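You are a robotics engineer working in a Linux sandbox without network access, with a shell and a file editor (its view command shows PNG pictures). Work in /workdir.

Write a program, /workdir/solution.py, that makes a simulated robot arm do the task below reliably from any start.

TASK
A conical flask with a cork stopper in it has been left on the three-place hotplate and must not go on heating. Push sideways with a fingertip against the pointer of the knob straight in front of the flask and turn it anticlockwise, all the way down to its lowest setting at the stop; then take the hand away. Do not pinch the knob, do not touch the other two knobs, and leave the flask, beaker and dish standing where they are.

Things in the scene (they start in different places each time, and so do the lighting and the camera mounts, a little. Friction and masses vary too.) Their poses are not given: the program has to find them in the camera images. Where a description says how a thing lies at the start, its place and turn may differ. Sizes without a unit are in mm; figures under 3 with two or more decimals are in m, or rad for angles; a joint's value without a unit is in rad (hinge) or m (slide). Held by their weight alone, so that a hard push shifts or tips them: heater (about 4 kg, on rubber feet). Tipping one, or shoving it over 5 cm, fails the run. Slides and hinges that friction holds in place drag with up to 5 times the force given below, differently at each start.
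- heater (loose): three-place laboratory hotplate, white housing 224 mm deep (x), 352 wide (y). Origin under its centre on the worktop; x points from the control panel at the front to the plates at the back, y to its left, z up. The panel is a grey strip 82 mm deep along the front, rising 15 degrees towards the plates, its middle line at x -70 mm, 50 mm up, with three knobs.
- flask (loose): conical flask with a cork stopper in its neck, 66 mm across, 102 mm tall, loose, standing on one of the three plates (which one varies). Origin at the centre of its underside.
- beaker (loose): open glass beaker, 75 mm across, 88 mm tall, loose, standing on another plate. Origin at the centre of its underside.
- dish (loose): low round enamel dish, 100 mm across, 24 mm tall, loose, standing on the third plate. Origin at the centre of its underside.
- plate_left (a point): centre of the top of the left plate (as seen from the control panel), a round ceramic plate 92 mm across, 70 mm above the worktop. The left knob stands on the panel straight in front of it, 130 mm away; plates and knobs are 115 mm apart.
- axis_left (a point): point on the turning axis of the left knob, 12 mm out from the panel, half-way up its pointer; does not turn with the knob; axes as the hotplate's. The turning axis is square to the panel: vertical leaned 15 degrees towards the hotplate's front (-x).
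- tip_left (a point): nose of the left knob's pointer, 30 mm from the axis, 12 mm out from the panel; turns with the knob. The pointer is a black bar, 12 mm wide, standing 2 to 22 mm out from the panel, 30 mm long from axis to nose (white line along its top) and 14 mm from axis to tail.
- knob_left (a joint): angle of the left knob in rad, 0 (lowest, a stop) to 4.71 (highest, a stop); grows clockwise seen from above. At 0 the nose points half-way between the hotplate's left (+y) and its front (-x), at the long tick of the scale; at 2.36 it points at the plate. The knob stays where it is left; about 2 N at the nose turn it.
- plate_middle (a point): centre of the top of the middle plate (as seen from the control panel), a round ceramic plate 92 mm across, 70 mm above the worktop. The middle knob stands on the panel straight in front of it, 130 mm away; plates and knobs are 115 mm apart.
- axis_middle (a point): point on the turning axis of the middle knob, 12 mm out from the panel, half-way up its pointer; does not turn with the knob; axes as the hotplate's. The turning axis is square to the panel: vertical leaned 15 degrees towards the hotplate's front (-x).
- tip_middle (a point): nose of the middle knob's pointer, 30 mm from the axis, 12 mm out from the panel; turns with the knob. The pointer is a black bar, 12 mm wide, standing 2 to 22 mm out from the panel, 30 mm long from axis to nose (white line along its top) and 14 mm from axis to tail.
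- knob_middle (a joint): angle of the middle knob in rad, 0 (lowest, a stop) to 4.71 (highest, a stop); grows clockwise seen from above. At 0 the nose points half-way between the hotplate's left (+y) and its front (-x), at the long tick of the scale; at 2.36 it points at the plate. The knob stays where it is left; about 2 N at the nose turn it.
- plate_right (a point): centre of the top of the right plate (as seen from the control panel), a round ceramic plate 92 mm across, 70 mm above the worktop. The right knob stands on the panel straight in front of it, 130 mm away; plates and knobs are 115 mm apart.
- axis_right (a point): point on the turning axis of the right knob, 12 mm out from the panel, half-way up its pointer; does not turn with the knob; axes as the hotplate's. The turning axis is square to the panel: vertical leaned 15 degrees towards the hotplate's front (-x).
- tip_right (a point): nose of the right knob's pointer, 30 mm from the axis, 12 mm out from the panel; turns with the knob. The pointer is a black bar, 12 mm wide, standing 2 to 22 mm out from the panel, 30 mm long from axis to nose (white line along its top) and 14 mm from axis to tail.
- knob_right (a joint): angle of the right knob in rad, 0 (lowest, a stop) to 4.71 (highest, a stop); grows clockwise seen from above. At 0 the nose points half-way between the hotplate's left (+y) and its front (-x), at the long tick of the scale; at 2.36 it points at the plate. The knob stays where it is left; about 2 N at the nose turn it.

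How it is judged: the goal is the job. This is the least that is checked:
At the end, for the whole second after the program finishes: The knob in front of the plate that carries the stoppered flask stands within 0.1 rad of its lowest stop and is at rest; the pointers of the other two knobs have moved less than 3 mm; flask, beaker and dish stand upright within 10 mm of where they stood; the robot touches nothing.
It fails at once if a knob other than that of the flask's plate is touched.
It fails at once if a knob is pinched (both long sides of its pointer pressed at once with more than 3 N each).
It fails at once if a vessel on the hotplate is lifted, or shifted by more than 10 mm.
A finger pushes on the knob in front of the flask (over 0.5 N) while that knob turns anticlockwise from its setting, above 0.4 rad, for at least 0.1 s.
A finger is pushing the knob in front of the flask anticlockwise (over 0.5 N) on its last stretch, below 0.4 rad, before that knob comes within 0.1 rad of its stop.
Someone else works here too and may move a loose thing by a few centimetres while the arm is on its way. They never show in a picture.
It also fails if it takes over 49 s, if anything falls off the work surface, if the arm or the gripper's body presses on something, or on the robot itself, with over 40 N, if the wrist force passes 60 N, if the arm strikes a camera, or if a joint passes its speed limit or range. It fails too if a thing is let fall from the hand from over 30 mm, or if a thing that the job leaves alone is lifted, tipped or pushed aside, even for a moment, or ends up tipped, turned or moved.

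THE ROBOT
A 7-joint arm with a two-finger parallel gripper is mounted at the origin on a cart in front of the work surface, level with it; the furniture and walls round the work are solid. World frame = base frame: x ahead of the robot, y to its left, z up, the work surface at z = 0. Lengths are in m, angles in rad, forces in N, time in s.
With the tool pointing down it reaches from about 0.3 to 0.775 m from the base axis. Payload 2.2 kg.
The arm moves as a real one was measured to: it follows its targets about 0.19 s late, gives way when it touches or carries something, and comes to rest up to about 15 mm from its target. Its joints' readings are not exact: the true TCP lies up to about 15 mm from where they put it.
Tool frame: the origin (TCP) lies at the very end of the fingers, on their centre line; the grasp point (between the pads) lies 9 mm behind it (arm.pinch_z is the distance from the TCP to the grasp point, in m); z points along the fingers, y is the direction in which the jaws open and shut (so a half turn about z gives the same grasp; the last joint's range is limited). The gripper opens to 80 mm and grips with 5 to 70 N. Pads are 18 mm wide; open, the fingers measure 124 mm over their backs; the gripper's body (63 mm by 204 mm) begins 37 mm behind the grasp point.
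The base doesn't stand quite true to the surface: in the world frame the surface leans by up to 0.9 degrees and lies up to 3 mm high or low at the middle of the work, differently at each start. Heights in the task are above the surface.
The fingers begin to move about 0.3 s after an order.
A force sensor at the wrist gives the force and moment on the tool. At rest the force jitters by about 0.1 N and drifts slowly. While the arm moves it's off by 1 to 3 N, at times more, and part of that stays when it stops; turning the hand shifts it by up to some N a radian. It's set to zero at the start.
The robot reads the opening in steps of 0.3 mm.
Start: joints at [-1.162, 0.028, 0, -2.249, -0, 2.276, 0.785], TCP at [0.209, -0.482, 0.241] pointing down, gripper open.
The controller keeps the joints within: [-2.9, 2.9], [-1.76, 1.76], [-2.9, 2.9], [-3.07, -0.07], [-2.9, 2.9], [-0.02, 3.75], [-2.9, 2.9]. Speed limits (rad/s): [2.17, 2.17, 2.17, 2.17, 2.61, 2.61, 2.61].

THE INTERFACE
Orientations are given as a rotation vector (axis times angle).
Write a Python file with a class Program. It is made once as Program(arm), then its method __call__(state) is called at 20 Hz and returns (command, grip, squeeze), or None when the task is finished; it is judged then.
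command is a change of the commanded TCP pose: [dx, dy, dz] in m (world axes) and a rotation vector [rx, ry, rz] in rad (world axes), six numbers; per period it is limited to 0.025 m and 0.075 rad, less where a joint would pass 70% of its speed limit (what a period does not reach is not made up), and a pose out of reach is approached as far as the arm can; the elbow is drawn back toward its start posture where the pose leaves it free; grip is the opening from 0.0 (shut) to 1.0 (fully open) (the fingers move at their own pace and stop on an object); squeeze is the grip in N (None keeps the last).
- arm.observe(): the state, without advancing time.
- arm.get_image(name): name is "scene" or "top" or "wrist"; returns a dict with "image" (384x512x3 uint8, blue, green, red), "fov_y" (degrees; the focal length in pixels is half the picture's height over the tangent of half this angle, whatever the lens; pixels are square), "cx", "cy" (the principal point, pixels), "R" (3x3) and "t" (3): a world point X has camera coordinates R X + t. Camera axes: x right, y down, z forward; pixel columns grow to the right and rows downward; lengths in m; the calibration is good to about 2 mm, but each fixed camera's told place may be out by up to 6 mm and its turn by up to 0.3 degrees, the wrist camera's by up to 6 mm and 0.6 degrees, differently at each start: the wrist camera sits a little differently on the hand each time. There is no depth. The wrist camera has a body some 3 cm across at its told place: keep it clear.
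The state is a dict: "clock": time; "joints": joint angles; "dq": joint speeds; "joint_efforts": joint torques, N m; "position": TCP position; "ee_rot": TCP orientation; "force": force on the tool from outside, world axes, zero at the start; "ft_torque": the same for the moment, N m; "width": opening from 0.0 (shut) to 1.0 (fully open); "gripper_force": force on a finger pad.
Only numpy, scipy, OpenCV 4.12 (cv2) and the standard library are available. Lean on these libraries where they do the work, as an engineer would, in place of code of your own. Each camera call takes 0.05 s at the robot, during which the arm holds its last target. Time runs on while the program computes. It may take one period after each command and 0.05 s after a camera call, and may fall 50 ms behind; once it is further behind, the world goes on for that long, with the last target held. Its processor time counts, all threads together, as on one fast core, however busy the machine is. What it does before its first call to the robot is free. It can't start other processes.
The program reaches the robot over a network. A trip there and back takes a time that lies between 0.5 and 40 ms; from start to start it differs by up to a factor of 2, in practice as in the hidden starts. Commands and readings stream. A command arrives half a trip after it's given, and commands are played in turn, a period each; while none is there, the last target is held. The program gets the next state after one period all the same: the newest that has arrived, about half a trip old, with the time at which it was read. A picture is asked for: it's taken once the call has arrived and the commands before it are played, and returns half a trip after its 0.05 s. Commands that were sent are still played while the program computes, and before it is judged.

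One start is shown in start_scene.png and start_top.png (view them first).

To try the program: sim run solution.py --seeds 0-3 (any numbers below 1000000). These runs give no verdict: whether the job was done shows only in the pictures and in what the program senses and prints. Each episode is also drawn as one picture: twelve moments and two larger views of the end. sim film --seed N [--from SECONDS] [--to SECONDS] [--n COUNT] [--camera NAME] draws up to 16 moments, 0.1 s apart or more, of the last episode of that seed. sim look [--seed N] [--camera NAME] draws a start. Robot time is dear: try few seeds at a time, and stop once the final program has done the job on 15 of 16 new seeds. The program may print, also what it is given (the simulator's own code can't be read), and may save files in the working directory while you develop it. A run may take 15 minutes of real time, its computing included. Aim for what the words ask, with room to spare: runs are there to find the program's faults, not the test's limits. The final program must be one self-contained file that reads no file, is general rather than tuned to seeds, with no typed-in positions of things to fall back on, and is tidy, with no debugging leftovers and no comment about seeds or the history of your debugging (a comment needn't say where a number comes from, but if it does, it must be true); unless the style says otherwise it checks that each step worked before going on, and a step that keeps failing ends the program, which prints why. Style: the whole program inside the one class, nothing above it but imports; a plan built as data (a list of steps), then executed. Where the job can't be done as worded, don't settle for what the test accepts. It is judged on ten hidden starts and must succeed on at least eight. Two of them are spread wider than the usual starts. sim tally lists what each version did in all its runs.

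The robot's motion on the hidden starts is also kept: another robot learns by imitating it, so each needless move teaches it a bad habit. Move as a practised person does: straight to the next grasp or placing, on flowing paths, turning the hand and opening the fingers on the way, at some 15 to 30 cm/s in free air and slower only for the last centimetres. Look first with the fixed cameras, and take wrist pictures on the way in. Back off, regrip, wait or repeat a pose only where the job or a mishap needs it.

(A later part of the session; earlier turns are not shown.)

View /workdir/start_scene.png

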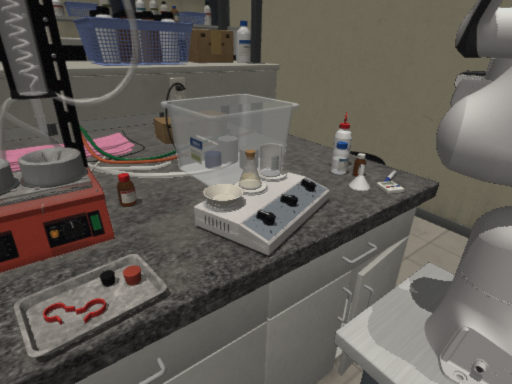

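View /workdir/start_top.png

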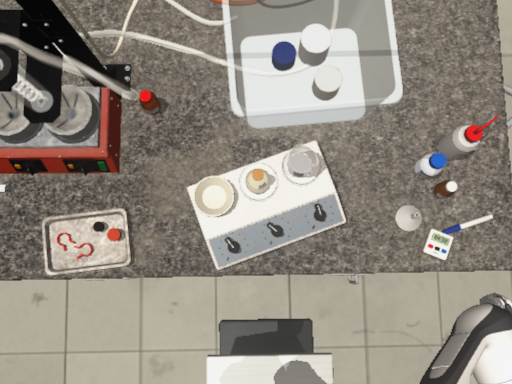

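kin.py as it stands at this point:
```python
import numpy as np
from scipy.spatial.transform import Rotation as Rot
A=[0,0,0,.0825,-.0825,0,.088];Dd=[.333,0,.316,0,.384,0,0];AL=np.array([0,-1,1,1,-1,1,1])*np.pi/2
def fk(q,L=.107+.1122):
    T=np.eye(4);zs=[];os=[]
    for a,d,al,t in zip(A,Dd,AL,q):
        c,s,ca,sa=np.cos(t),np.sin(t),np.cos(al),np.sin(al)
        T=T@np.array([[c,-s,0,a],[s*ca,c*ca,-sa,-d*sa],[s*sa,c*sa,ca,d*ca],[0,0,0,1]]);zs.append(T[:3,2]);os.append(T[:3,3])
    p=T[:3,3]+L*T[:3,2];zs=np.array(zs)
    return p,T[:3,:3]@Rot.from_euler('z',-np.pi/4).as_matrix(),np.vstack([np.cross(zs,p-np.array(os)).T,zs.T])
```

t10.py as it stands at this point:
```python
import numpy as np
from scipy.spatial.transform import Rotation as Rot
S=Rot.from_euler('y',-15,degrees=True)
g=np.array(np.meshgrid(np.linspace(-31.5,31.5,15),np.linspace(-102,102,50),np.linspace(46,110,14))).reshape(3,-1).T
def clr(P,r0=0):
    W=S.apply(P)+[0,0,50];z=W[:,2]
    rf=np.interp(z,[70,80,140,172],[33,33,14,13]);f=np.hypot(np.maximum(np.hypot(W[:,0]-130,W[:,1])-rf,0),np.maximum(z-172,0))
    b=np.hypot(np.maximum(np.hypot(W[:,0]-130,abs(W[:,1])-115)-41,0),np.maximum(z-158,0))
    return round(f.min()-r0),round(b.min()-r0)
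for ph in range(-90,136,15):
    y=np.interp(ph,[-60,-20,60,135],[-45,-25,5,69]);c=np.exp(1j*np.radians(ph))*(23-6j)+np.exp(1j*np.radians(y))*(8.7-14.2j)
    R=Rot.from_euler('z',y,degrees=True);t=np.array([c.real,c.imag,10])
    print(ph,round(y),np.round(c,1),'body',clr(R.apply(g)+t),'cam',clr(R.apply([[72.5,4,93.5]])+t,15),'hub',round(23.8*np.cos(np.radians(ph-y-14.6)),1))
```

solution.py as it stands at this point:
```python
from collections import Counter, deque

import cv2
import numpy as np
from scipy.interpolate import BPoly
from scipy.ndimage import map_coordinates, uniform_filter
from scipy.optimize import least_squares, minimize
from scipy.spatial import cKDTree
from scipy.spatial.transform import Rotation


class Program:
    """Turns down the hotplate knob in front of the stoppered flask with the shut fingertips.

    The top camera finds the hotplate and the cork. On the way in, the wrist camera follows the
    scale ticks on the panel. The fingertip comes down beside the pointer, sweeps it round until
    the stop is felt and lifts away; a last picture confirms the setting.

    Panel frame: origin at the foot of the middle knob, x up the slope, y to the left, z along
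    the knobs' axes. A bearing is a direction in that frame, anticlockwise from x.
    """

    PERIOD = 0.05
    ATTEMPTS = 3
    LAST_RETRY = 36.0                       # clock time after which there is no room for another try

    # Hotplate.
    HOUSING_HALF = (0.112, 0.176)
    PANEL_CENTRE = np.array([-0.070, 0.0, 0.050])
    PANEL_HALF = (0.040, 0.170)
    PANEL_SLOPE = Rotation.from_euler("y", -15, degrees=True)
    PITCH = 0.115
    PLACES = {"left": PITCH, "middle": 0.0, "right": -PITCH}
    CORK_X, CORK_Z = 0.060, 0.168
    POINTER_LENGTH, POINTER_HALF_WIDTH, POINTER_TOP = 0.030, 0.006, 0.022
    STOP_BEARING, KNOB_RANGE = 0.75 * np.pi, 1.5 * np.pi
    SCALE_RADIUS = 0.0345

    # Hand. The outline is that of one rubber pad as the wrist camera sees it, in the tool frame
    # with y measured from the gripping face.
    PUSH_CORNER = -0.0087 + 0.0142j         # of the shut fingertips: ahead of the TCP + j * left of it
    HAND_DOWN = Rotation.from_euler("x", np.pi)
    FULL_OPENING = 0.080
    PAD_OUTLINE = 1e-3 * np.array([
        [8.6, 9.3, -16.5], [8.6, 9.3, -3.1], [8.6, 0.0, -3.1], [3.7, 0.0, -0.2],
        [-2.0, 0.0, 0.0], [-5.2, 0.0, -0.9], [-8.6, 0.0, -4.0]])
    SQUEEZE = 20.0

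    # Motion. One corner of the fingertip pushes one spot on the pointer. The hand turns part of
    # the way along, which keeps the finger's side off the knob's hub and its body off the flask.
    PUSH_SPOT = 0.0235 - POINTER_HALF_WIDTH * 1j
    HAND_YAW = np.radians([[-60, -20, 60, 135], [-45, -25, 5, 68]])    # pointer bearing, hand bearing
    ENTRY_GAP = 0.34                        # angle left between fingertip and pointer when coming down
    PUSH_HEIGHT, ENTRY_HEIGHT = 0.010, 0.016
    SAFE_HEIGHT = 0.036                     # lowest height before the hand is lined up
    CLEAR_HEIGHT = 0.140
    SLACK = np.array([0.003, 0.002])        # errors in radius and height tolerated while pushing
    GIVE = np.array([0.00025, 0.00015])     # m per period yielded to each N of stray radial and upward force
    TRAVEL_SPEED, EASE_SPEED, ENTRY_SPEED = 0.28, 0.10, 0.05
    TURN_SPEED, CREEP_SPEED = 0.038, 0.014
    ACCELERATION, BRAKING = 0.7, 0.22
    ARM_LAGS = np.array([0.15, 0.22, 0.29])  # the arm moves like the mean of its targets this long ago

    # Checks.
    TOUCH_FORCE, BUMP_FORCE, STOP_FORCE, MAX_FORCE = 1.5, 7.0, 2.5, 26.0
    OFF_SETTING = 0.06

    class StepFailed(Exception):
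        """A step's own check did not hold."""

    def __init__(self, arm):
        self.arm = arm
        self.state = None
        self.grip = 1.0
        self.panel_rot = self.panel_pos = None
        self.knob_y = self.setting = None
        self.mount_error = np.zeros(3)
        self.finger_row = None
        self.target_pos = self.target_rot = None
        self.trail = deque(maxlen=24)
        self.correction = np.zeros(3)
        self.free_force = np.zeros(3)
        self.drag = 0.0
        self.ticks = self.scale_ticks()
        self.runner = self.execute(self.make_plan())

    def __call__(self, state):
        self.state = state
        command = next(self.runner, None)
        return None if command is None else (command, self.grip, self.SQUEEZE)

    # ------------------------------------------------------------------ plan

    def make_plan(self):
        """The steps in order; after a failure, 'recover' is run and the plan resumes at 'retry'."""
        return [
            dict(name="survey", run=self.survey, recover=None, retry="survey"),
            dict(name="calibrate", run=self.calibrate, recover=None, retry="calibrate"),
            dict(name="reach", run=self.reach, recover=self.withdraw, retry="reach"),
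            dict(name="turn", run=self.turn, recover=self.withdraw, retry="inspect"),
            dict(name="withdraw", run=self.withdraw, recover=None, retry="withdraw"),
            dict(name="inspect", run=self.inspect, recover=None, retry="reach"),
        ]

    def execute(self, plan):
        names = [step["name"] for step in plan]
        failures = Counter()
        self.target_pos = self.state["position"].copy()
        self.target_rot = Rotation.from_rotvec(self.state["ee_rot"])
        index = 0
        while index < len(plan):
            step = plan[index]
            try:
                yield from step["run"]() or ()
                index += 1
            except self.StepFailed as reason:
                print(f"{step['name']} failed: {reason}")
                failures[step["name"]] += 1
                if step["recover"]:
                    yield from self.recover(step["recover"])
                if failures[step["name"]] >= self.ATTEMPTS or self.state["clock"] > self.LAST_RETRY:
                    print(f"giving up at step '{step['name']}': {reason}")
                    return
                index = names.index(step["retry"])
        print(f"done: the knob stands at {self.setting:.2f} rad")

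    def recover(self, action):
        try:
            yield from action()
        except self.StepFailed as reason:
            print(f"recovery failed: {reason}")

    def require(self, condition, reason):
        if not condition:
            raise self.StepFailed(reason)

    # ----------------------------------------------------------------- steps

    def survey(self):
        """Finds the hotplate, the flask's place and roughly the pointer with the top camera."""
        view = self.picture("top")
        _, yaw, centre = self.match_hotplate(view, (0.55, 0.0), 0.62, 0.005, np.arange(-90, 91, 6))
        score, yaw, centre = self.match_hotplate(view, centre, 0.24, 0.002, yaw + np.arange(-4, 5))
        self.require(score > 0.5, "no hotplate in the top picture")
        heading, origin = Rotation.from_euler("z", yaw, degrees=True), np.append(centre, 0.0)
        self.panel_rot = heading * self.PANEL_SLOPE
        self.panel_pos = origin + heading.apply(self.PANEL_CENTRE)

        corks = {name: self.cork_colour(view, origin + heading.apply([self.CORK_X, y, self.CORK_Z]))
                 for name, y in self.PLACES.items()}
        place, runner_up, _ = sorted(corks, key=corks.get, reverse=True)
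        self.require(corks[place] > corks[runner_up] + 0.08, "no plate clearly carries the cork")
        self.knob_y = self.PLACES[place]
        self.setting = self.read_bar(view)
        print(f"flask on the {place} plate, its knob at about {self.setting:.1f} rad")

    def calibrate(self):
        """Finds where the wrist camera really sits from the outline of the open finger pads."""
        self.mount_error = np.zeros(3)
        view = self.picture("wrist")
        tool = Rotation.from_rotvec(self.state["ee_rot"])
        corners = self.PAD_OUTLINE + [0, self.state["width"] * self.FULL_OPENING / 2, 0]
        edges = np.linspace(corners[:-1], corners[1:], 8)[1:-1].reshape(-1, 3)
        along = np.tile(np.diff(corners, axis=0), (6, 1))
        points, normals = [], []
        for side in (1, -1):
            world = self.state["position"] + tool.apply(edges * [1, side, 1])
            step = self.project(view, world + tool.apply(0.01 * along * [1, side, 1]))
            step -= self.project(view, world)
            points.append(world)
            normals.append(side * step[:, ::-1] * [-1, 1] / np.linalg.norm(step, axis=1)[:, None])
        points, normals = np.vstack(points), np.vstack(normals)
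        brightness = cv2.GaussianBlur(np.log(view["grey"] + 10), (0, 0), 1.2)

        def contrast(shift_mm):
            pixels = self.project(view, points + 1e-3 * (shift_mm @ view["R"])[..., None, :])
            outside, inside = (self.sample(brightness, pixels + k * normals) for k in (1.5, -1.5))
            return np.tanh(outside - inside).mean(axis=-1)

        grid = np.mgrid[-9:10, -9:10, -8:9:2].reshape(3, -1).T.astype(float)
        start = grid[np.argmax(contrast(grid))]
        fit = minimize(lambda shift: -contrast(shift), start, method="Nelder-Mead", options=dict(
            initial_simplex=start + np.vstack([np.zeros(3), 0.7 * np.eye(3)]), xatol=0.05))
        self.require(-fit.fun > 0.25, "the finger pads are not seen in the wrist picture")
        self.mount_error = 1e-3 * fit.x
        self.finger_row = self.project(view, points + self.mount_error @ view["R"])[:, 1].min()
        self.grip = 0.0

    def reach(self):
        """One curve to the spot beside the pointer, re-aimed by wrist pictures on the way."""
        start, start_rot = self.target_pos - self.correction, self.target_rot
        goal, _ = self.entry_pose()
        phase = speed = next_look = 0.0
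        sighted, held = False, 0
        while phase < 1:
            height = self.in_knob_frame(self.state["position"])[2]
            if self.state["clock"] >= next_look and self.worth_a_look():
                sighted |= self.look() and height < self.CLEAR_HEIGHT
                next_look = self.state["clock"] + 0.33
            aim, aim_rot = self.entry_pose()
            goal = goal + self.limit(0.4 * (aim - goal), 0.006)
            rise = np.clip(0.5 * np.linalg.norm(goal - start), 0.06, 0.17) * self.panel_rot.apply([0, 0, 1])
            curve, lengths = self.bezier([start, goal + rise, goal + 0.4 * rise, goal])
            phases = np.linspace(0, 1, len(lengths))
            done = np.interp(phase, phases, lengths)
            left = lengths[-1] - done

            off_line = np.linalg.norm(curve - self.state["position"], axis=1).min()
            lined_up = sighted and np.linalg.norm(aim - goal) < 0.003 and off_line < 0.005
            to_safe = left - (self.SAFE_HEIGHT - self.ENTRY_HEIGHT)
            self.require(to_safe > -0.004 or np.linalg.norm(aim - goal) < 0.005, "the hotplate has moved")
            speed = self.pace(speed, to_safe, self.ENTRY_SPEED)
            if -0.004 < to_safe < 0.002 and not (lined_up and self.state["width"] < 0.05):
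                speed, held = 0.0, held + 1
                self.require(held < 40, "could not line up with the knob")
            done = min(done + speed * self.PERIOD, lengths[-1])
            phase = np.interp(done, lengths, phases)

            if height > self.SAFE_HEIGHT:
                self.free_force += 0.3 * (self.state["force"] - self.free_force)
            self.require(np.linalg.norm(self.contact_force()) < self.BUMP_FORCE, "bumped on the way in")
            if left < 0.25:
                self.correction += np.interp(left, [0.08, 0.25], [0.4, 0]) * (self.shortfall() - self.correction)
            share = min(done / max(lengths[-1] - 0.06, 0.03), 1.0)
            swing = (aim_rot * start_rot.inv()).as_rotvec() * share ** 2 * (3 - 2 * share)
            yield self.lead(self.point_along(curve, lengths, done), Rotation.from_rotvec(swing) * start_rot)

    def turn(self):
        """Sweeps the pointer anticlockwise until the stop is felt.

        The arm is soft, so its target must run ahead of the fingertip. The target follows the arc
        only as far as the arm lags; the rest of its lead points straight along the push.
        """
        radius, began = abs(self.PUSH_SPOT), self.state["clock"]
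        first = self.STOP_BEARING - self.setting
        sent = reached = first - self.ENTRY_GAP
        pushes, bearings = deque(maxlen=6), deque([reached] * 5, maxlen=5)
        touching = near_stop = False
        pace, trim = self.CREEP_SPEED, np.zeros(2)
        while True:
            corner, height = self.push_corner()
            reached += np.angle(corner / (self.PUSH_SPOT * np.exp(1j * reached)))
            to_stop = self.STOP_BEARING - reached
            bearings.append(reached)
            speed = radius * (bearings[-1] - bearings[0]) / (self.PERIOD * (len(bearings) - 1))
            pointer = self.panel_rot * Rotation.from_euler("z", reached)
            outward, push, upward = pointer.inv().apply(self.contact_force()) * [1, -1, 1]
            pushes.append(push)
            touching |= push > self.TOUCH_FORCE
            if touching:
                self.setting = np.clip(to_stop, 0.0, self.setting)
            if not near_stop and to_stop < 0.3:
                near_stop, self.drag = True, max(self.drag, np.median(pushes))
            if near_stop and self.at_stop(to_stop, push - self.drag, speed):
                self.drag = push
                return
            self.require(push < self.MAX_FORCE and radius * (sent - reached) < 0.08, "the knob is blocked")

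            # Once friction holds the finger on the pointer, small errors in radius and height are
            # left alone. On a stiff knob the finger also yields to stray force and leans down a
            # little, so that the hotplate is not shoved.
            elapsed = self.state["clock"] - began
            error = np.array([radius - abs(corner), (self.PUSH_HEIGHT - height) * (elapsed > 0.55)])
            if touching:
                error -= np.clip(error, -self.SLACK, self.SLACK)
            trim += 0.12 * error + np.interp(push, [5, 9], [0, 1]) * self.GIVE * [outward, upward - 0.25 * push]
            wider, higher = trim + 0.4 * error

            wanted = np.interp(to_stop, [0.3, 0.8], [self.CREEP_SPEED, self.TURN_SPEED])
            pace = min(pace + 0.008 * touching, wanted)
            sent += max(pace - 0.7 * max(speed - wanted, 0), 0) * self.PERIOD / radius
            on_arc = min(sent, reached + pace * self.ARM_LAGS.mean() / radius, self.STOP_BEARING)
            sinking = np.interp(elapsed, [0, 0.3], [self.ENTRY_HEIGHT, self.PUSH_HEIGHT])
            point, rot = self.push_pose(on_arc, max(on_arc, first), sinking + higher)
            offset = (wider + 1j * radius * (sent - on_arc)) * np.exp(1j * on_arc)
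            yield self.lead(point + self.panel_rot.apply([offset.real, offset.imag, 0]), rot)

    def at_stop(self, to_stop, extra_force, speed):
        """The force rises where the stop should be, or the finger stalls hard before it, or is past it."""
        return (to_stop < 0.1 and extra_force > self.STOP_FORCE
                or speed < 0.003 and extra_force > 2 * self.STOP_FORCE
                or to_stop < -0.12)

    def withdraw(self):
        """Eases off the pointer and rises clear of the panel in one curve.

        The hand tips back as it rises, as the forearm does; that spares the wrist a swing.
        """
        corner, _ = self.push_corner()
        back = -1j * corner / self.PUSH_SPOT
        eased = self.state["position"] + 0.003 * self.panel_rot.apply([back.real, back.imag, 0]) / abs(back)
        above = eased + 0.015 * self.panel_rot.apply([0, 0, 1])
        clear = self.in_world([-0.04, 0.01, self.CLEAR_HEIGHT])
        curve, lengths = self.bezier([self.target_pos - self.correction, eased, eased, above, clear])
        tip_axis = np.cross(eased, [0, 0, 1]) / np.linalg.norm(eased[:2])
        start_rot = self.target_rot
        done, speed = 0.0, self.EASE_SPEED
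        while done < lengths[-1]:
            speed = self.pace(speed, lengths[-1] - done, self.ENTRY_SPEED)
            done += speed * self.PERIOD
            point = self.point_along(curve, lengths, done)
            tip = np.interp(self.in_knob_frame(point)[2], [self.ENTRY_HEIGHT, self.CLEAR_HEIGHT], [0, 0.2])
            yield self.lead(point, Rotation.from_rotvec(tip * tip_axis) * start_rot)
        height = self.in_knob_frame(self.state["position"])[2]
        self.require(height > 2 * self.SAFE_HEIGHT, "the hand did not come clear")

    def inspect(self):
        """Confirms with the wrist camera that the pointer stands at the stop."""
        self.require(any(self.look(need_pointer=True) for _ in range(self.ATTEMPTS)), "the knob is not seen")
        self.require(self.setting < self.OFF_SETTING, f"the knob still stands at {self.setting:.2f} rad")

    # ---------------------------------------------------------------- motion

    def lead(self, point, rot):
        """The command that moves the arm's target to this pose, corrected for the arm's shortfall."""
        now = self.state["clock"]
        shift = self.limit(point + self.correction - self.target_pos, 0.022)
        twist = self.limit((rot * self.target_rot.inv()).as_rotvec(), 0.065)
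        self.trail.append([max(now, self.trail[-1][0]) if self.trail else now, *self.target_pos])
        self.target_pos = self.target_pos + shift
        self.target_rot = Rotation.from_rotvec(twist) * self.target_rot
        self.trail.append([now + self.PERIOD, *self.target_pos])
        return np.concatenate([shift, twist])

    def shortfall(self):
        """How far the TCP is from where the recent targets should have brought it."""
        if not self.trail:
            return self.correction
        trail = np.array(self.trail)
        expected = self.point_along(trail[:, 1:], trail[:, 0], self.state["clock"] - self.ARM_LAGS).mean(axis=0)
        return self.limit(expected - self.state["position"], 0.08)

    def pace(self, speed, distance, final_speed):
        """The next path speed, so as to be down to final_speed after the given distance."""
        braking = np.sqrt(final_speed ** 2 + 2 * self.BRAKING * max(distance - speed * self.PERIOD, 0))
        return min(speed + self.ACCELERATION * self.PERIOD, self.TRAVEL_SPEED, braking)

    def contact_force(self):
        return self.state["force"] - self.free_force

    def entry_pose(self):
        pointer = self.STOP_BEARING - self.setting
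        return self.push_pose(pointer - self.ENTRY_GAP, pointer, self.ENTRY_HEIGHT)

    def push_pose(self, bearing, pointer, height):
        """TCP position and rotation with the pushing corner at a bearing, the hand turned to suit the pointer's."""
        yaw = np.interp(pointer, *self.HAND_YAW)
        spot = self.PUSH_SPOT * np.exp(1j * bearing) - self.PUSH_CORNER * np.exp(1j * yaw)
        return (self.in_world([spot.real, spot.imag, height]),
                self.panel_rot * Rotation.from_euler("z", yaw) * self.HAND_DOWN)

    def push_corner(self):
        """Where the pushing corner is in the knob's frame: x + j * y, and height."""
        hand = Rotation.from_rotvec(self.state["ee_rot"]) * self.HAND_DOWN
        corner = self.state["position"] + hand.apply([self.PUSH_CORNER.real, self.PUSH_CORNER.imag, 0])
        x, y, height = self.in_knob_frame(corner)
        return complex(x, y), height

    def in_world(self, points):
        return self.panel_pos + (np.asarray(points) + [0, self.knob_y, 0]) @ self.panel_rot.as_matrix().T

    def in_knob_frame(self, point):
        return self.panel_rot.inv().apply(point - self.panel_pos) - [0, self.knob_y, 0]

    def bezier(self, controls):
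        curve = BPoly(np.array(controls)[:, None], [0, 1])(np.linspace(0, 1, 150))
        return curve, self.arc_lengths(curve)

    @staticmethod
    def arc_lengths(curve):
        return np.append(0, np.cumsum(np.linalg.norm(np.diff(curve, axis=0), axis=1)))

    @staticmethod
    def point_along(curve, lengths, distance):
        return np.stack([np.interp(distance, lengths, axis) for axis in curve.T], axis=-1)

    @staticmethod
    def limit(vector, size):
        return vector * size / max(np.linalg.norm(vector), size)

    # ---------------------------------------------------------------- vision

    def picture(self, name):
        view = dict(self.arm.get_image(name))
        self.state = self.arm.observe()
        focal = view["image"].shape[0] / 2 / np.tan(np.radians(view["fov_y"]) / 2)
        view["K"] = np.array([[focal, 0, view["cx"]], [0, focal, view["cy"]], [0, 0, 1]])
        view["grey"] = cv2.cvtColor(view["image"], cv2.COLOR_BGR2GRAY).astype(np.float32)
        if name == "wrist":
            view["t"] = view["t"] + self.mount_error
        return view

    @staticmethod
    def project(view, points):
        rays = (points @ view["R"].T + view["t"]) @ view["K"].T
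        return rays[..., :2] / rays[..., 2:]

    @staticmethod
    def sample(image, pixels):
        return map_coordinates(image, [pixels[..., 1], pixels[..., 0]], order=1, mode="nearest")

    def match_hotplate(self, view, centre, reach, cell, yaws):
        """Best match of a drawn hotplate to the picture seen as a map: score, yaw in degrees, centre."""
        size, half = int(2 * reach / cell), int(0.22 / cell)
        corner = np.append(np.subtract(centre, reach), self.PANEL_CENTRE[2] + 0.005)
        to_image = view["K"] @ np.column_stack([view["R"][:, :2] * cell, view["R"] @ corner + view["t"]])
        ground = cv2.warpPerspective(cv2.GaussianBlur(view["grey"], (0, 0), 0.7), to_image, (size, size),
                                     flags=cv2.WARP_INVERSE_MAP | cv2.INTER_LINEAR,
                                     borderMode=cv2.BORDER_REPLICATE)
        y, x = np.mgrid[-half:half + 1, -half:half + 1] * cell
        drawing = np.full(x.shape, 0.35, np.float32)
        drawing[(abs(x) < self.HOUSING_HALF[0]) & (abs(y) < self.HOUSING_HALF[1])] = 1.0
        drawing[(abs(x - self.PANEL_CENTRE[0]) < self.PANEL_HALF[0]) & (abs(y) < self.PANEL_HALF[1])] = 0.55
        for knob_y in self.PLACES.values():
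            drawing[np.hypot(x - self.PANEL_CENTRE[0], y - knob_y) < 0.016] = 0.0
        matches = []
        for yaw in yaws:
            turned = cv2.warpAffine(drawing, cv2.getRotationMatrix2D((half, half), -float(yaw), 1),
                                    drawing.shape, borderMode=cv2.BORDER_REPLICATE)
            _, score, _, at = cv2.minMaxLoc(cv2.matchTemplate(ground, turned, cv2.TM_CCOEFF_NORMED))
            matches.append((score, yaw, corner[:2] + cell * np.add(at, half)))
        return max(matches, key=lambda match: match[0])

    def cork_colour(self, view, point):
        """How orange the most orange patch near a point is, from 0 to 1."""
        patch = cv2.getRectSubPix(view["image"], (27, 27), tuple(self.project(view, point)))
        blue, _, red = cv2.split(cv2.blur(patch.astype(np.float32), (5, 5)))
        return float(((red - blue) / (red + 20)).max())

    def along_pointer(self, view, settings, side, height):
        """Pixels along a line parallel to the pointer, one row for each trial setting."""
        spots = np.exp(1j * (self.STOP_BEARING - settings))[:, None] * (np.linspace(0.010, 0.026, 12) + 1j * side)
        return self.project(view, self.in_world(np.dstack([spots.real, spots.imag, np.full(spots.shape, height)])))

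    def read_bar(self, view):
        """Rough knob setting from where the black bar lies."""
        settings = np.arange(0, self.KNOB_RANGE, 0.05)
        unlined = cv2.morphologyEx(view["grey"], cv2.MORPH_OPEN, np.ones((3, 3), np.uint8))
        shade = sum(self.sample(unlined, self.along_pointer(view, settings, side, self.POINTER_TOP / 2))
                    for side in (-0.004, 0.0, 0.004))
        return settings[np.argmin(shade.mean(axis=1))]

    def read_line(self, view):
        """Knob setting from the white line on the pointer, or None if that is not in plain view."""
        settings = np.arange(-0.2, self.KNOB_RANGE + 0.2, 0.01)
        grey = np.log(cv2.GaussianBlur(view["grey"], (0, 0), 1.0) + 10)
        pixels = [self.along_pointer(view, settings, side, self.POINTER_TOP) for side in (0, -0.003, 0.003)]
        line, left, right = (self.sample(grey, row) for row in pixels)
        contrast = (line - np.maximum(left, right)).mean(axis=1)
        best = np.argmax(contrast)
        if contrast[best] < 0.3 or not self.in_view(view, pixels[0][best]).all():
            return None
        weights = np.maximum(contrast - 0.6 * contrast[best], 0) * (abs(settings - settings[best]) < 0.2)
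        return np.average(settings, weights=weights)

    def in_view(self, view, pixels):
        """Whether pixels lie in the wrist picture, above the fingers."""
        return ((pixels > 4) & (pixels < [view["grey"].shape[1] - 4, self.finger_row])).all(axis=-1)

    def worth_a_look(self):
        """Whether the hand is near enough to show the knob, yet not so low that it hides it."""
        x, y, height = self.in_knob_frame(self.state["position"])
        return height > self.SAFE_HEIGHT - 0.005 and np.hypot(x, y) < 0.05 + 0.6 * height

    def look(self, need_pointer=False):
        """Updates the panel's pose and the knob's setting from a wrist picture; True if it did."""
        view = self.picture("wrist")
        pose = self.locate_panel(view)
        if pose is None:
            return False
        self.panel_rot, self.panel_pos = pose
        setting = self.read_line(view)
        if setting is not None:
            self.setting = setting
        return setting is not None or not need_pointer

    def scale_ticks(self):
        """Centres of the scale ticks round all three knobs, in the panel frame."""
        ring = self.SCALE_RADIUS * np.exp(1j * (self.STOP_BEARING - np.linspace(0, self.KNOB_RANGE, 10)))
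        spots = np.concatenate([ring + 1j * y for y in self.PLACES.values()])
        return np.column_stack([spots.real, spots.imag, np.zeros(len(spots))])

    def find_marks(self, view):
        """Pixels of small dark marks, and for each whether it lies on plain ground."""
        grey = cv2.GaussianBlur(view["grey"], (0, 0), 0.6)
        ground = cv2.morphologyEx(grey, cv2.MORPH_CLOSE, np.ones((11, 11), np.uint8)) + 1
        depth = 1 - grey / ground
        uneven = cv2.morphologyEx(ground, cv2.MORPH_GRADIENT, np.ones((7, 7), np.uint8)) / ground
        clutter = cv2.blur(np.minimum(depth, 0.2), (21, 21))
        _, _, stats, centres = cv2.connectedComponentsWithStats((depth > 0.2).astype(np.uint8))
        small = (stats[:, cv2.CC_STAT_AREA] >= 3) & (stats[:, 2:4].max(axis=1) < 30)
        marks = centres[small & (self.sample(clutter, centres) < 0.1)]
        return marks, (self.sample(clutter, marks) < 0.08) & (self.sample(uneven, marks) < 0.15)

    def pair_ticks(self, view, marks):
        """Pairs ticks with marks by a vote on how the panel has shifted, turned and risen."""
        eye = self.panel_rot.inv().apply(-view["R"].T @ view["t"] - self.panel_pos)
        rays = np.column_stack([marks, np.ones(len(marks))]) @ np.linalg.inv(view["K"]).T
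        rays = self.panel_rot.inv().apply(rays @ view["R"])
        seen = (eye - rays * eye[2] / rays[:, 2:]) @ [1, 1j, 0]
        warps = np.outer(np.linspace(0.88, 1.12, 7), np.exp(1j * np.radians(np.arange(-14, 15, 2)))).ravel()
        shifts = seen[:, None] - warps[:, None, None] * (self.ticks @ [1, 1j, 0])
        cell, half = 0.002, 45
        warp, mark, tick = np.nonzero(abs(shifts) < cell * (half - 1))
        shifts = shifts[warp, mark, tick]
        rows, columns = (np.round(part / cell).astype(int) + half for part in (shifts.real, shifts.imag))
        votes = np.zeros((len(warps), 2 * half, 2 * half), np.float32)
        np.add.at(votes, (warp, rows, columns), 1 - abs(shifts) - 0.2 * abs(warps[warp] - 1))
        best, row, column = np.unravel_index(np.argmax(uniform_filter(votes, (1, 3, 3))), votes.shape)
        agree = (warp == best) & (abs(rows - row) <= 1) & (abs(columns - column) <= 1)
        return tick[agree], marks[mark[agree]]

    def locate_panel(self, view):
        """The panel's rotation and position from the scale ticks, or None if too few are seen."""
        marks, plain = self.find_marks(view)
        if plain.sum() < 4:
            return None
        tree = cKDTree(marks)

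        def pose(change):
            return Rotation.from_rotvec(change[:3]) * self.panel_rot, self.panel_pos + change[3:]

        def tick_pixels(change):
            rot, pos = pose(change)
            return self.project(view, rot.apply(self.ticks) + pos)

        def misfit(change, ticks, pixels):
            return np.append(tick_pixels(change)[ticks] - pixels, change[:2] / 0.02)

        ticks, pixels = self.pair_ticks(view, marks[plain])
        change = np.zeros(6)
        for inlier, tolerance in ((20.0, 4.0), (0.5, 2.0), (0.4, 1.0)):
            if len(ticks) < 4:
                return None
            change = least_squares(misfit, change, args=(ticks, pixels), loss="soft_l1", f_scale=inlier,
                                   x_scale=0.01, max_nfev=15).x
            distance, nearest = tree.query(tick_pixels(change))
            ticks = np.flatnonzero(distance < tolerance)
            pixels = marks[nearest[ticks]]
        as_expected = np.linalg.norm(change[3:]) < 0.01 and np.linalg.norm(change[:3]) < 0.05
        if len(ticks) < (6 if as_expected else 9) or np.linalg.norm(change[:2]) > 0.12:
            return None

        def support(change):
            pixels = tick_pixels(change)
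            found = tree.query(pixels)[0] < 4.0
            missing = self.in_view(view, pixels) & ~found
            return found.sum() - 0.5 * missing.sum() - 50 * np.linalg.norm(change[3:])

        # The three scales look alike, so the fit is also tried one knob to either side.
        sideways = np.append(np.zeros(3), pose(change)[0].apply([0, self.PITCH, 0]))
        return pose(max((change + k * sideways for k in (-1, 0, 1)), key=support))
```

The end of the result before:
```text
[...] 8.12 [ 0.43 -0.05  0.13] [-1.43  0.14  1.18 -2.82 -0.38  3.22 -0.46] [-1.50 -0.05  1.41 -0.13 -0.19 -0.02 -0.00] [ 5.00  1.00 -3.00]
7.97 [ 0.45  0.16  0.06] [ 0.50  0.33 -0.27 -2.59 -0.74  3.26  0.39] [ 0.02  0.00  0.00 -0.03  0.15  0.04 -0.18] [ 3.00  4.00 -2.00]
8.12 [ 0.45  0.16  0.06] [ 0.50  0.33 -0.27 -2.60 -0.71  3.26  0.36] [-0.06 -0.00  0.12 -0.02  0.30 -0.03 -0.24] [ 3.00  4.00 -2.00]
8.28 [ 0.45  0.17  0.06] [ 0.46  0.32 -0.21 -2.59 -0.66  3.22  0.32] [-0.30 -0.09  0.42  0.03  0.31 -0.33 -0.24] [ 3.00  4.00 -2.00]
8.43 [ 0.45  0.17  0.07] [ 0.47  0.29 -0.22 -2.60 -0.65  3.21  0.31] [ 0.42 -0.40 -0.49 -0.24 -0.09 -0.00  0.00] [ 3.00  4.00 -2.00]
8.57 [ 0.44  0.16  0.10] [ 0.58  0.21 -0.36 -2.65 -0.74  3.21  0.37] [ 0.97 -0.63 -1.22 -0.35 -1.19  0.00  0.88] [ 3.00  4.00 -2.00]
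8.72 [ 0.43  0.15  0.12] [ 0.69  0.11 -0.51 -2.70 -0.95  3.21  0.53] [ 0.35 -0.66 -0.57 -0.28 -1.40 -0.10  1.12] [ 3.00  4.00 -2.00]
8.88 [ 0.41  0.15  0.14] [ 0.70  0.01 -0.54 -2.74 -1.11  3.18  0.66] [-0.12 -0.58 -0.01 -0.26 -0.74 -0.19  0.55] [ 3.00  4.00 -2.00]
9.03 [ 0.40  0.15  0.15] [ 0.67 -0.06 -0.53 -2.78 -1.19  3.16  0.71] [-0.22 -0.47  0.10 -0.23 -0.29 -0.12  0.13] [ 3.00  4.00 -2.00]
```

```bash
cd /workdir; cat > t13.py <<'E'
import pickle,glob,numpy as np
from kin import *
np.set_printoptions(suppress=True,linewidth=220,precision=2,floatmode='fixed')
def run(q,r,o,mode,goal):
    p0,R0,_=fk(q);R0=Rot.from_matrix(R0);q0=q.copy();g=o+r.apply(goal);N=20;path=0;pk=0
    z=R0.apply([0,0,1]);up=np.cross(z,[0,0,-1]);up*=np.arcsin(np.linalg.norm(up))/np.linalg.norm(up)
    for i in range(1,N+1):
        u=i/N;p=p0+(g-p0)*u
        tw={'const':0*up,'vert':up*u,'vertfast':up*min(1,1.6*u),'half':.5*up*u,'tip':.2*u*np.cross(p0,[0,0,1])/np.linalg.norm(p0[:2])}[mode]
        R=Rot.from_rotvec(tw)*R0;qq=q.copy()
        for k in range(8):
            x,M,J=fk(q);e=np.r_[p-x,(R*Rot.from_matrix(M).inv()).as_rotvec()];q=q+J.T@np.linalg.solve(J@J.T+1e-5*np.eye(6),e)
        pk=max(pk,abs(q-qq).max()*20);path+=abs(q-qq).max()
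    return '%s pk %.1f sum %.2f'%(mode,pk,path)
for f in sorted(glob.glob('data/r*.pkl')):
    d=pickle.load(open(f,'rb'));W=[l for l in d['log'] if l['step']=='withdraw']
    if not W or f.startswith('data/r0'):continue
    q=W[3]['st']['joints'];r,p=d['looks'][-1][3:5];o=p+r.apply([0,d['knob_y'],0])
    print(f[5:8],q,' | '.join(run(q,r,o,m,[-.02,.01,.14]) for m in ('const','tip','half','vert','vertfast')))
d=pickle.load(open(glob.glob('data/r15_*')[0],'rb'));r=d['looks'][-2][3]
for l in d['log'][::3]:
    if l['step']=='turn':
        b=np.angle(l['corner'][0])+.25;x=r.inv().apply(l['cmd']-l['err']-l['st']['position'])*1e3;c=complex(*x[:2])*np.exp(-1j*b);print('%.2f set %.2f lead %.1f rad %.1f z %.1f'%(l['st']['clock'],2.356-b,c.imag,c.real,x[2]))
E
python3 t13.py
```

```text
r10 [ 0.30  0.30 -0.16 -2.62 -0.78  3.23  0.29] const pk 2.6 sum 1.20 | tip pk 1.6 sum 0.91 | half pk 2.1 sum 1.28 | vert pk 2.2 sum 1.34 | vertfast pk 3.1 sum 1.27
r12 [-0.14  0.30 -0.11 -2.62 -0.68  3.24  0.22] const pk 3.0 sum 1.29 | tip pk 2.5 sum 1.04 | half pk 1.9 sum 1.24 | vert pk 2.0 sum 1.26 | vertfast pk 2.7 sum 1.18
r13 [-0.43  0.35  0.05 -2.57 -0.57  3.24 -0.12] const pk 6.6 sum 1.93 | tip pk 8.5 sum 2.10 | half pk 1.8 sum 1.24 | vert pk 1.5 sum 1.08 | vertfast pk 1.9 sum 1.00
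r14 [-1.00  0.38  0.43 -2.56 -0.15  3.12 -0.76] const pk 2.6 sum 1.27 | tip pk 2.7 sum 1.74 | half pk 0.8 sum 0.66 | vert pk 0.6 sum 0.63 | vertfast pk 0.8 sum 0.68
r15 [-0.50  0.28  0.27 -2.70 -0.42  3.25 -0.31] const pk 4.1 sum 2.04 | tip pk 4.2 sum 2.03 | half pk 8.1 sum 2.19 | vert pk 2.6 sum 1.52 | vertfast pk 1.9 sum 1.12
r16 [ 0.50  0.33 -0.27 -2.59 -0.72  3.26  0.37] const pk 1.4 sum 0.82 | tip pk 5.8 sum 2.70 | half pk 1.6 sum 1.11 | vert pk 2.0 sum 1.25 | vertfast pk 2.8 sum 1.23
r1_ [ 0.04  0.35 -0.02 -2.46 -1.03  3.04  1.05] const pk 0.8 sum 0.67 | tip pk 0.5 sum 0.48 | half pk 1.2 sum 0.97 | vert pk 1.5 sum 1.13 | vertfast pk 2.1 sum 1.13
r2_ [-1.05  0.39  0.47 -2.57 -0.18  3.13 -0.82] const pk 6.2 sum 1.79 | tip pk 2.4 sum 1.65 | half pk 1.1 sum 0.78 | vert pk 0.7 sum 0.64 | vertfast pk 0.8 sum 0.71
r3_ [-0.42  0.38  0.26 -2.49 -0.39  3.13 -0.26] const pk 2.0 sum 1.12 | tip pk 4.5 sum 1.94 | half pk 0.9 sum 0.73 | vert pk 0.8 sum 0.69 | vertfast pk 1.0 sum 0.74
r4_ [ 0.41  0.43  0.06 -2.30 -0.87  2.94  0.99] const pk 0.5 sum 0.47 | tip pk 0.5 sum 0.43 | half pk 0.8 sum 0.69 | vert pk 1.0 sum 0.83 | vertfast pk 1.4 sum 0.84
r5_ [-0.13  0.32  0.05 -2.61 -0.51  3.24 -0.05] const pk 4.9 sum 1.76 | tip pk 8.4 sum 2.18 | half pk 1.9 sum 1.21 | vert pk 1.5 sum 1.08 | vertfast pk 1.8 sum 0.98
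r6_ [ 0.22  0.44  0.04 -2.27 -0.78  2.93  0.85] const pk 0.4 sum 0.43 | tip pk 0.4 sum 0.43 | half pk 0.6 sum 0.59 | vert pk 0.8 sum 0.73 | vertfast pk 1.2 sum 0.76
r7_ [-1.03  0.39  0.46 -2.55 -0.19  3.11 -0.86] const pk 4.0 sum 1.42 | tip pk 2.6 sum 1.69 | half pk 1.0 sum 0.72 | vert pk 0.6 sum 0.62 | vertfast pk 0.8 sum 0.69
r8_ [-0.36  0.37  0.25 -2.51 -0.38  3.14 -0.36] const pk 2.2 sum 1.19 | tip pk 4.6 sum 2.00 | half pk 1.0 sum 0.77 | vert pk 0.8 sum 0.70 | vertfast pk 0.9 sum 0.74
r9_ [-0.58  0.29  0.34 -2.69 -0.44  3.24 -0.43] const pk 3.5 sum 1.93 | tip pk 3.6 sum 1.97 | half pk 5.2 sum 2.02 | vert pk 3.7 sum 1.64 | vertfast pk 1.8 sum 1.14
3.47 set 2.81 lead 2.9 rad -1.4 z -8.5
3.62 set 2.81 lead 4.6 rad -0.7 z -6.0
3.77 set 2.74 lead 5.1 rad 0.2 z -4.2
3.92 set 2.63 lead 4.5 rad 0.7 z -1.5
4.07 set 2.52 lead 4.0 rad 0.7 z 0.2
4.22 set 2.42 lead 4.0 rad 0.5 z 1.0
4.37 set 2.38 lead 6.6 rad 1.5 z 0.9
4.52 set 2.37 lead 12.0 rad 0.3 z 0.9
4.67 set 2.37 lead 16.9 rad -2.6 z 0.9
4.82 set 2.36 lead 21.6 rad -5.8 z 0.5
4.97 set 2.36 lead 26.4 rad -8.5 z -0.6
5.12 set 2.32 lead 30.9 rad -10.3 z -1.9
5.27 set 2.22 lead 34.0 rad -11.2 z -3.3
5.42 set 2.07 lead 35.9 rad -11.9 z -3.7
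5.57 set 1.94 lead 38.2 rad -12.7 z -3.2
5.72 set 1.82 lead 40.9 rad -13.2 z -2.8
5.87 set 1.67 lead 42.8 rad -13.9 z -1.7
6.02 set 1.50 lead 44.0 rad -13.0 z -1.2
6.17 set 1.32 lead 45.2 rad -11.8 z -1.0
6.32 set 1.16 lead 47.5 rad -10.3 z -0.9
6.47 set 0.99 lead 49.8 rad -8.4 z -0.7
6.62 set 0.79 lead 50.9 rad -6.3 z -0.3
6.77 set 0.54 lead 49.5 rad -0.4 z 0.5
6.92 set 0.26 lead 42.9 rad 5.5 z 1.9
```

```bash
cd /workdir; python3 - <<'E'
s=open('solution.py').read()
def between(a,b,new):
    global s
    i=s.index(a); j=s.index(b,i); s=s[:i]+new+s[j:]
def rep(a,b):
    global s
    assert a in s,a
    s=s.replace(a,b)
rep("[[-60, -20, 60, 135], [-45, -25, 5, 68]]","[[-60, -20, 55, 128], [-45, -25, 5, 68]]")
rep("[0.3, 0.8], [self.CREEP","[0.35, 1.1], [self.CREEP")
rep("sent += max(pace - 0.7 * max(speed - wanted, 0), 0) * self.PERIOD / radius","sent += (pace - 0.8 * max(speed - wanted, 0)) * self.PERIOD / radius")
rep("reached + pace * self.ARM_LAGS.mean()","reached + max(pace, speed) * self.ARM_LAGS.mean()")
between('    def withdraw(self):','    def inspect(self):','''    def withdraw(self):
        """Eases off the pointer and rises clear of the panel in one curve.

        The hand comes upright as it rises, which takes the wrist out of its stretched pose.
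        """
        here = self.state["position"]
        above = here + 0.015 * self.panel_rot.apply([0, 0, 1])
        clear = self.in_world([-0.02, 0.01, self.CLEAR_HEIGHT])
        curve, lengths = self.bezier([self.target_pos - self.correction, here, here, above, clear])
        start_rot = self.target_rot
        upright = np.cross(start_rot.apply([0, 0, 1]), [0, 0, -1])
        done, speed = 0.0, self.EASE_SPEED
        while done < lengths[-1]:
            speed = min(self.pace(speed, lengths[-1] - done, self.ENTRY_SPEED), self.RISE_SPEED)
            done += speed * self.PERIOD
            point = self.point_along(curve, lengths, done)
            share = np.interp(self.in_knob_frame(point)[2], [self.ENTRY_HEIGHT, 0.8 * self.CLEAR_HEIGHT], [0, 1])
            yield self.lead(point, Rotation.from_rotvec(share * upright) * start_rot)
        height = self.in_knob_frame(self.state["position"])[2]
        self.require(height > 2 * self.SAFE_HEIGHT, "the hand did not come clear")

''')
rep("TRAVEL_SPEED, EASE_SPEED, ENTRY_SPEED = 0.28, 0.10, 0.05","TRAVEL_SPEED, RISE_SPEED, EASE_SPEED, ENTRY_SPEED = 0.28, 0.17, 0.10, 0.05")
open('solution.py','w').write(s)
E
sed -i 's/\[-60,-20,60,135\],\[-45,-25,5,69\]/[-60,-20,55,128],[-45,-25,5,68]/; s/(23-6j)/(26-6j)/; s/range(-90,136,15)/range(-45,136,10)/' t10.py; python3 t10.py
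python3 mkdbg.py; sim run dbg.py --seeds 6,12-16 | grep -v drawn; sim tally | tail -2
```

```text
-45 -38 (12.4-39.2j) body (36, 62) cam (90, 39) hub 22.1
-35 -32 (17.6-36.5j) body (41, 55) cam (79, 35) hub 22.7
-25 -28 (22.2-33j) body (46, 47) cam (67, 35) hub 23.3
-15 -23 (26-29j) body (50, 41) cam (57, 37) hub 23.6
-5 -19 (29-24.5j) body (53, 36) cam (48, 40) hub 23.8
5 -15 (31.2-19.7j) body (56, 33) cam (40, 46) hub 23.7
15 -11 (32.5-14.7j) body (58, 33) cam (33, 53) hub 23.3
25 -7 (33-9.6j) body (60, 34) cam (29, 61) hub 22.7
35 -3 (32.7-4.6j) body (62, 39) cam (28, 70) hub 21.8
45 1 (31.6+0.1j) body (63, 42) cam (29, 69) hub 20.7
55 5 (29.7+4.5j) body (64, 39) cam (33, 62) hub 19.4
65 14 (28.2+9.3j) body (62, 31) cam (41, 52) hub 19.1
75 22 (26+13.7j) body (56, 30) cam (54, 44) hub 18.7
85 31 (23+17.7j) body (48, 35) cam (68, 41) hub 18.4
95 40 (19.5+21j) body (38, 44) cam (83, 42) hub 18.0
105 48 (15.4+23.7j) body (25, 48) cam (99, 48) hub 17.6
115 57 (11.1+25.6j) body (19, 49) cam (114, 58) hub 17.2
125 65 (6.5+26.7j) body (22, 53) cam (128, 71) hub 16.8
135 68 (2.3+25.4j) body (26, 55) cam (134, 78) hub 14.5
seed 6: ran (10.37 s)
  peaks (forces smoothed over 0.04 s; joint_speed as a share of its limit): {'wrist_N': 16.6, 'joint_speed': 0.5}
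  printed:
    flask on the middle plate, its knob at about 2.4 rad
    top [450.7 -66.7  50. ] yaw 8.0
    look t=1.73 True [448.  -70.6  55.5] yaw 9.1 set 2.419 tcp [ -43. -119.  167.]
    look t=2.16 True [450.7 -69.6  57.1] yaw 9.2 set 2.421 tcp [-11. -66. 130.]
    look t=2.58 True [452.7 -68.6  57.6] yaw 9.3 set 2.415 tcp [ 12. -39.  80.]
    look t=3.02 True [453.3 -68.2  57.6] yaw 9.3 set 2.415 tcp [ 22. -32.  40.]
    look t=9.05 True [452.9 -71.5  58. ] yaw 9.2 set 0.013 tcp [ -6.   9. 123.]
    done: the knob stands at 0.01 rad
    r18_840 drag 15.1 r 24.0-26.4 h 8.7-10.3 corr [ 5.  1. -3.] turn 3.4-7.7 endset 0.01 q6 3.25 wdq 1.1 Fmax 15.5
seed 12: ran (11.33 s)
  peaks (forces smoothed over 0.04 s; joint_speed as a share of its limit): {'wrist_N': 12.45, 'joint_speed': 0.62}
  printed:
    flask on the left plate, its knob at about 2.6 rad
    top [541.2 237.8  50. ] yaw -22.0
    look t=3.08 True [546.5 229.5  55.3] yaw -20.9 set 2.520 tcp [ 14. -96. 120.]
    look t=3.52 True [546.9 229.   54.7] yaw -20.9 set 2.519 tcp [ 19. -49.  71.]
    look t=3.95 True [546.7 228.9  54.4] yaw -20.9 set 2.519 tcp [ 22. -36.  43.]
    look t=10.03 True [549.3 226.8  56.8] yaw -21.0 set 0.021 tcp [-12.  23. 122.]
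    done: the knob stands at 0.02 rad
    r19_251 drag 12.4 r 23.5-25.4 h 9.1-9.9 corr [ 4.  5. -2.] turn 4.4-8.7 endset -0.01 q6 2.84 wdq 0.9 Fmax 12.1
seed 13: ran (10.69 s)
  peaks (forces smoothed over 0.04 s; joint_speed as a share of its limit): {'wrist_N': 13.39, 'joint_speed': 0.45}
  printed:
    flask on the left plate, its knob at about 2.4 rad
    top [524.7 118.6  50. ] yaw -8.0
    look t=2.50 True [527.  110.2  54.1] yaw -7.1 set 2.375 tcp [ -18. -120.  144.]
    look t=2.92 True [527.8 110.4  54.4] yaw -7.2 set 2.370 tcp [ 11. -65. 104.]
    look t=3.34 True [527.7 110.7  54.3] yaw -7.1 set 2.369 tcp [ 22. -36.  58.]
    look t=3.76 True [527.4 111.2  54.3] yaw -7.2 set 2.369 tcp [ 25. -31.  33.]
    look t=9.38 True [531.2 109.1  56.8] yaw -7.3 set 0.011 tcp [ -9.  18. 122.]
    done: the knob stands at 0.01 rad
    r20_474 drag 13.2 r 23.9-25.5 h 9.7-10.5 corr [ 6.  5. -3.] turn 4.0-8.1 endset 0.00 q6 3.06 wdq 1.0 Fmax 13.3
seed 14: ran (9.37 s)
  peaks (forces smoothed over 0.04 s; joint_speed as a share of its limit): {'wrist_N': 8.73, 'joint_speed': 0.42}
  printed:
    flask on the middle plate, its knob at about 1.7 rad
    top [481.3 -88.6  50. ] yaw -11.0
    look t=1.71 True [ 485.1 -102.3   54. ] yaw -9.8 set 1.707 tcp [ -20. -124.  168.]
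    look t=2.13 True [ 487.5 -100.7   55.2] yaw -9.7 set 1.702 tcp [  1. -64. 135.]
    look t=2.56 True [488.4 -99.9  55. ] yaw -9.6 set 1.700 tcp [ 26. -25.  85.]
    look t=2.99 True [488.4 -99.4  54.8] yaw -9.6 set 1.700 tcp [ 32. -16.  42.]
    look t=8.07 True [ 488.6 -102.7   55.8] yaw -9.7 set 0.013 tcp [ -6.  13. 123.]
    done: the knob stands at 0.01 rad
    r17_911 drag 7.1 r 24.2-26.1 h 7.0-10.2 corr [ 5.  0. -3.] turn 3.4-6.8 endset 0.02 q6 3.19 wdq 1.1 Fmax 8.8
seed 15: ran (10.28 s)
  peaks (forces smoothed over 0.04 s; joint_speed as a share of its limit): {'wrist_N': 10.22, 'joint_speed': 0.52}
  printed:
    flask on the middle plate, its knob at about 2.5 rad
    top [478.   73.8  50. ] yaw 1.0
    look t=2.27 False [478.   73.8  50. ] yaw 1.0 set 2.500 tcp [ -23. -123.  156.]
    look t=2.69 True [484.1  69.1  51.4] yaw 1.6 set 2.537 tcp [ -4. -62. 114.]
    look t=3.12 True [483.9  67.8  51. ] yaw 1.5 set 2.535 tcp [ 18. -39.  65.]
    look t=3.55 True [483.2  67.6  51.6] yaw 1.6 set 2.535 tcp [ 21. -32.  32.]
    look t=8.97 True [484.9  62.9  54.1] yaw 1.5 set 0.009 tcp [ -7.  15. 122.]
    done: the knob stands at 0.01 rad
    r21_488 drag 9.3 r 23.8-24.6 h 9.1-10.8 corr [ 4.  3. -2.] turn 3.9-7.7 endset 0.01 q6 3.20 wdq 1.1 Fmax 9.1
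seed 16: ran (10.53 s)
  peaks (forces smoothed over 0.04 s; joint_speed as a share of its limit): {'wrist_N': 13.63, 'joint_speed': 0.66}
  printed:
    flask on the left plate, its knob at about 1.6 rad
    top [452.1 159.2  50. ] yaw 3.0
    look t=2.53 True [458.6 160.5  55.3] yaw 4.1 set 1.550 tcp [ -28. -129.  154.]
    look t=2.97 True [460.1 161.5  56.2] yaw 4.1 set 1.525 tcp [  7. -56. 116.]
    look t=3.40 True [460.4 160.7  55.9] yaw 4.1 set 1.527 tcp [ 32. -23.  73.]
    look t=3.83 False [460.4 160.7  55.9] yaw 4.1 set 1.527 tcp [32. -7. 36.]
    look t=9.22 True [463.4 159.5  58.8] yaw 4.0 set 0.026 tcp [ -7.  18. 120.]
    done: the knob stands at 0.03 rad
    r22_488 drag 13.2 r 23.9-26.8 h 9.0-10.4 corr [ 5.  7. -4.] turn 4.2-7.9 endset -0.02 q6 3.14 wdq 1.5 Fmax 14.5
6 run
version 9, dbg.py: 6 runs, on seeds 6,12-16; peak wrist force 17 N, highest fall 0 mm, largest shift of a thing to be left alone 0 mm
The program as it stands hasn't run.
```

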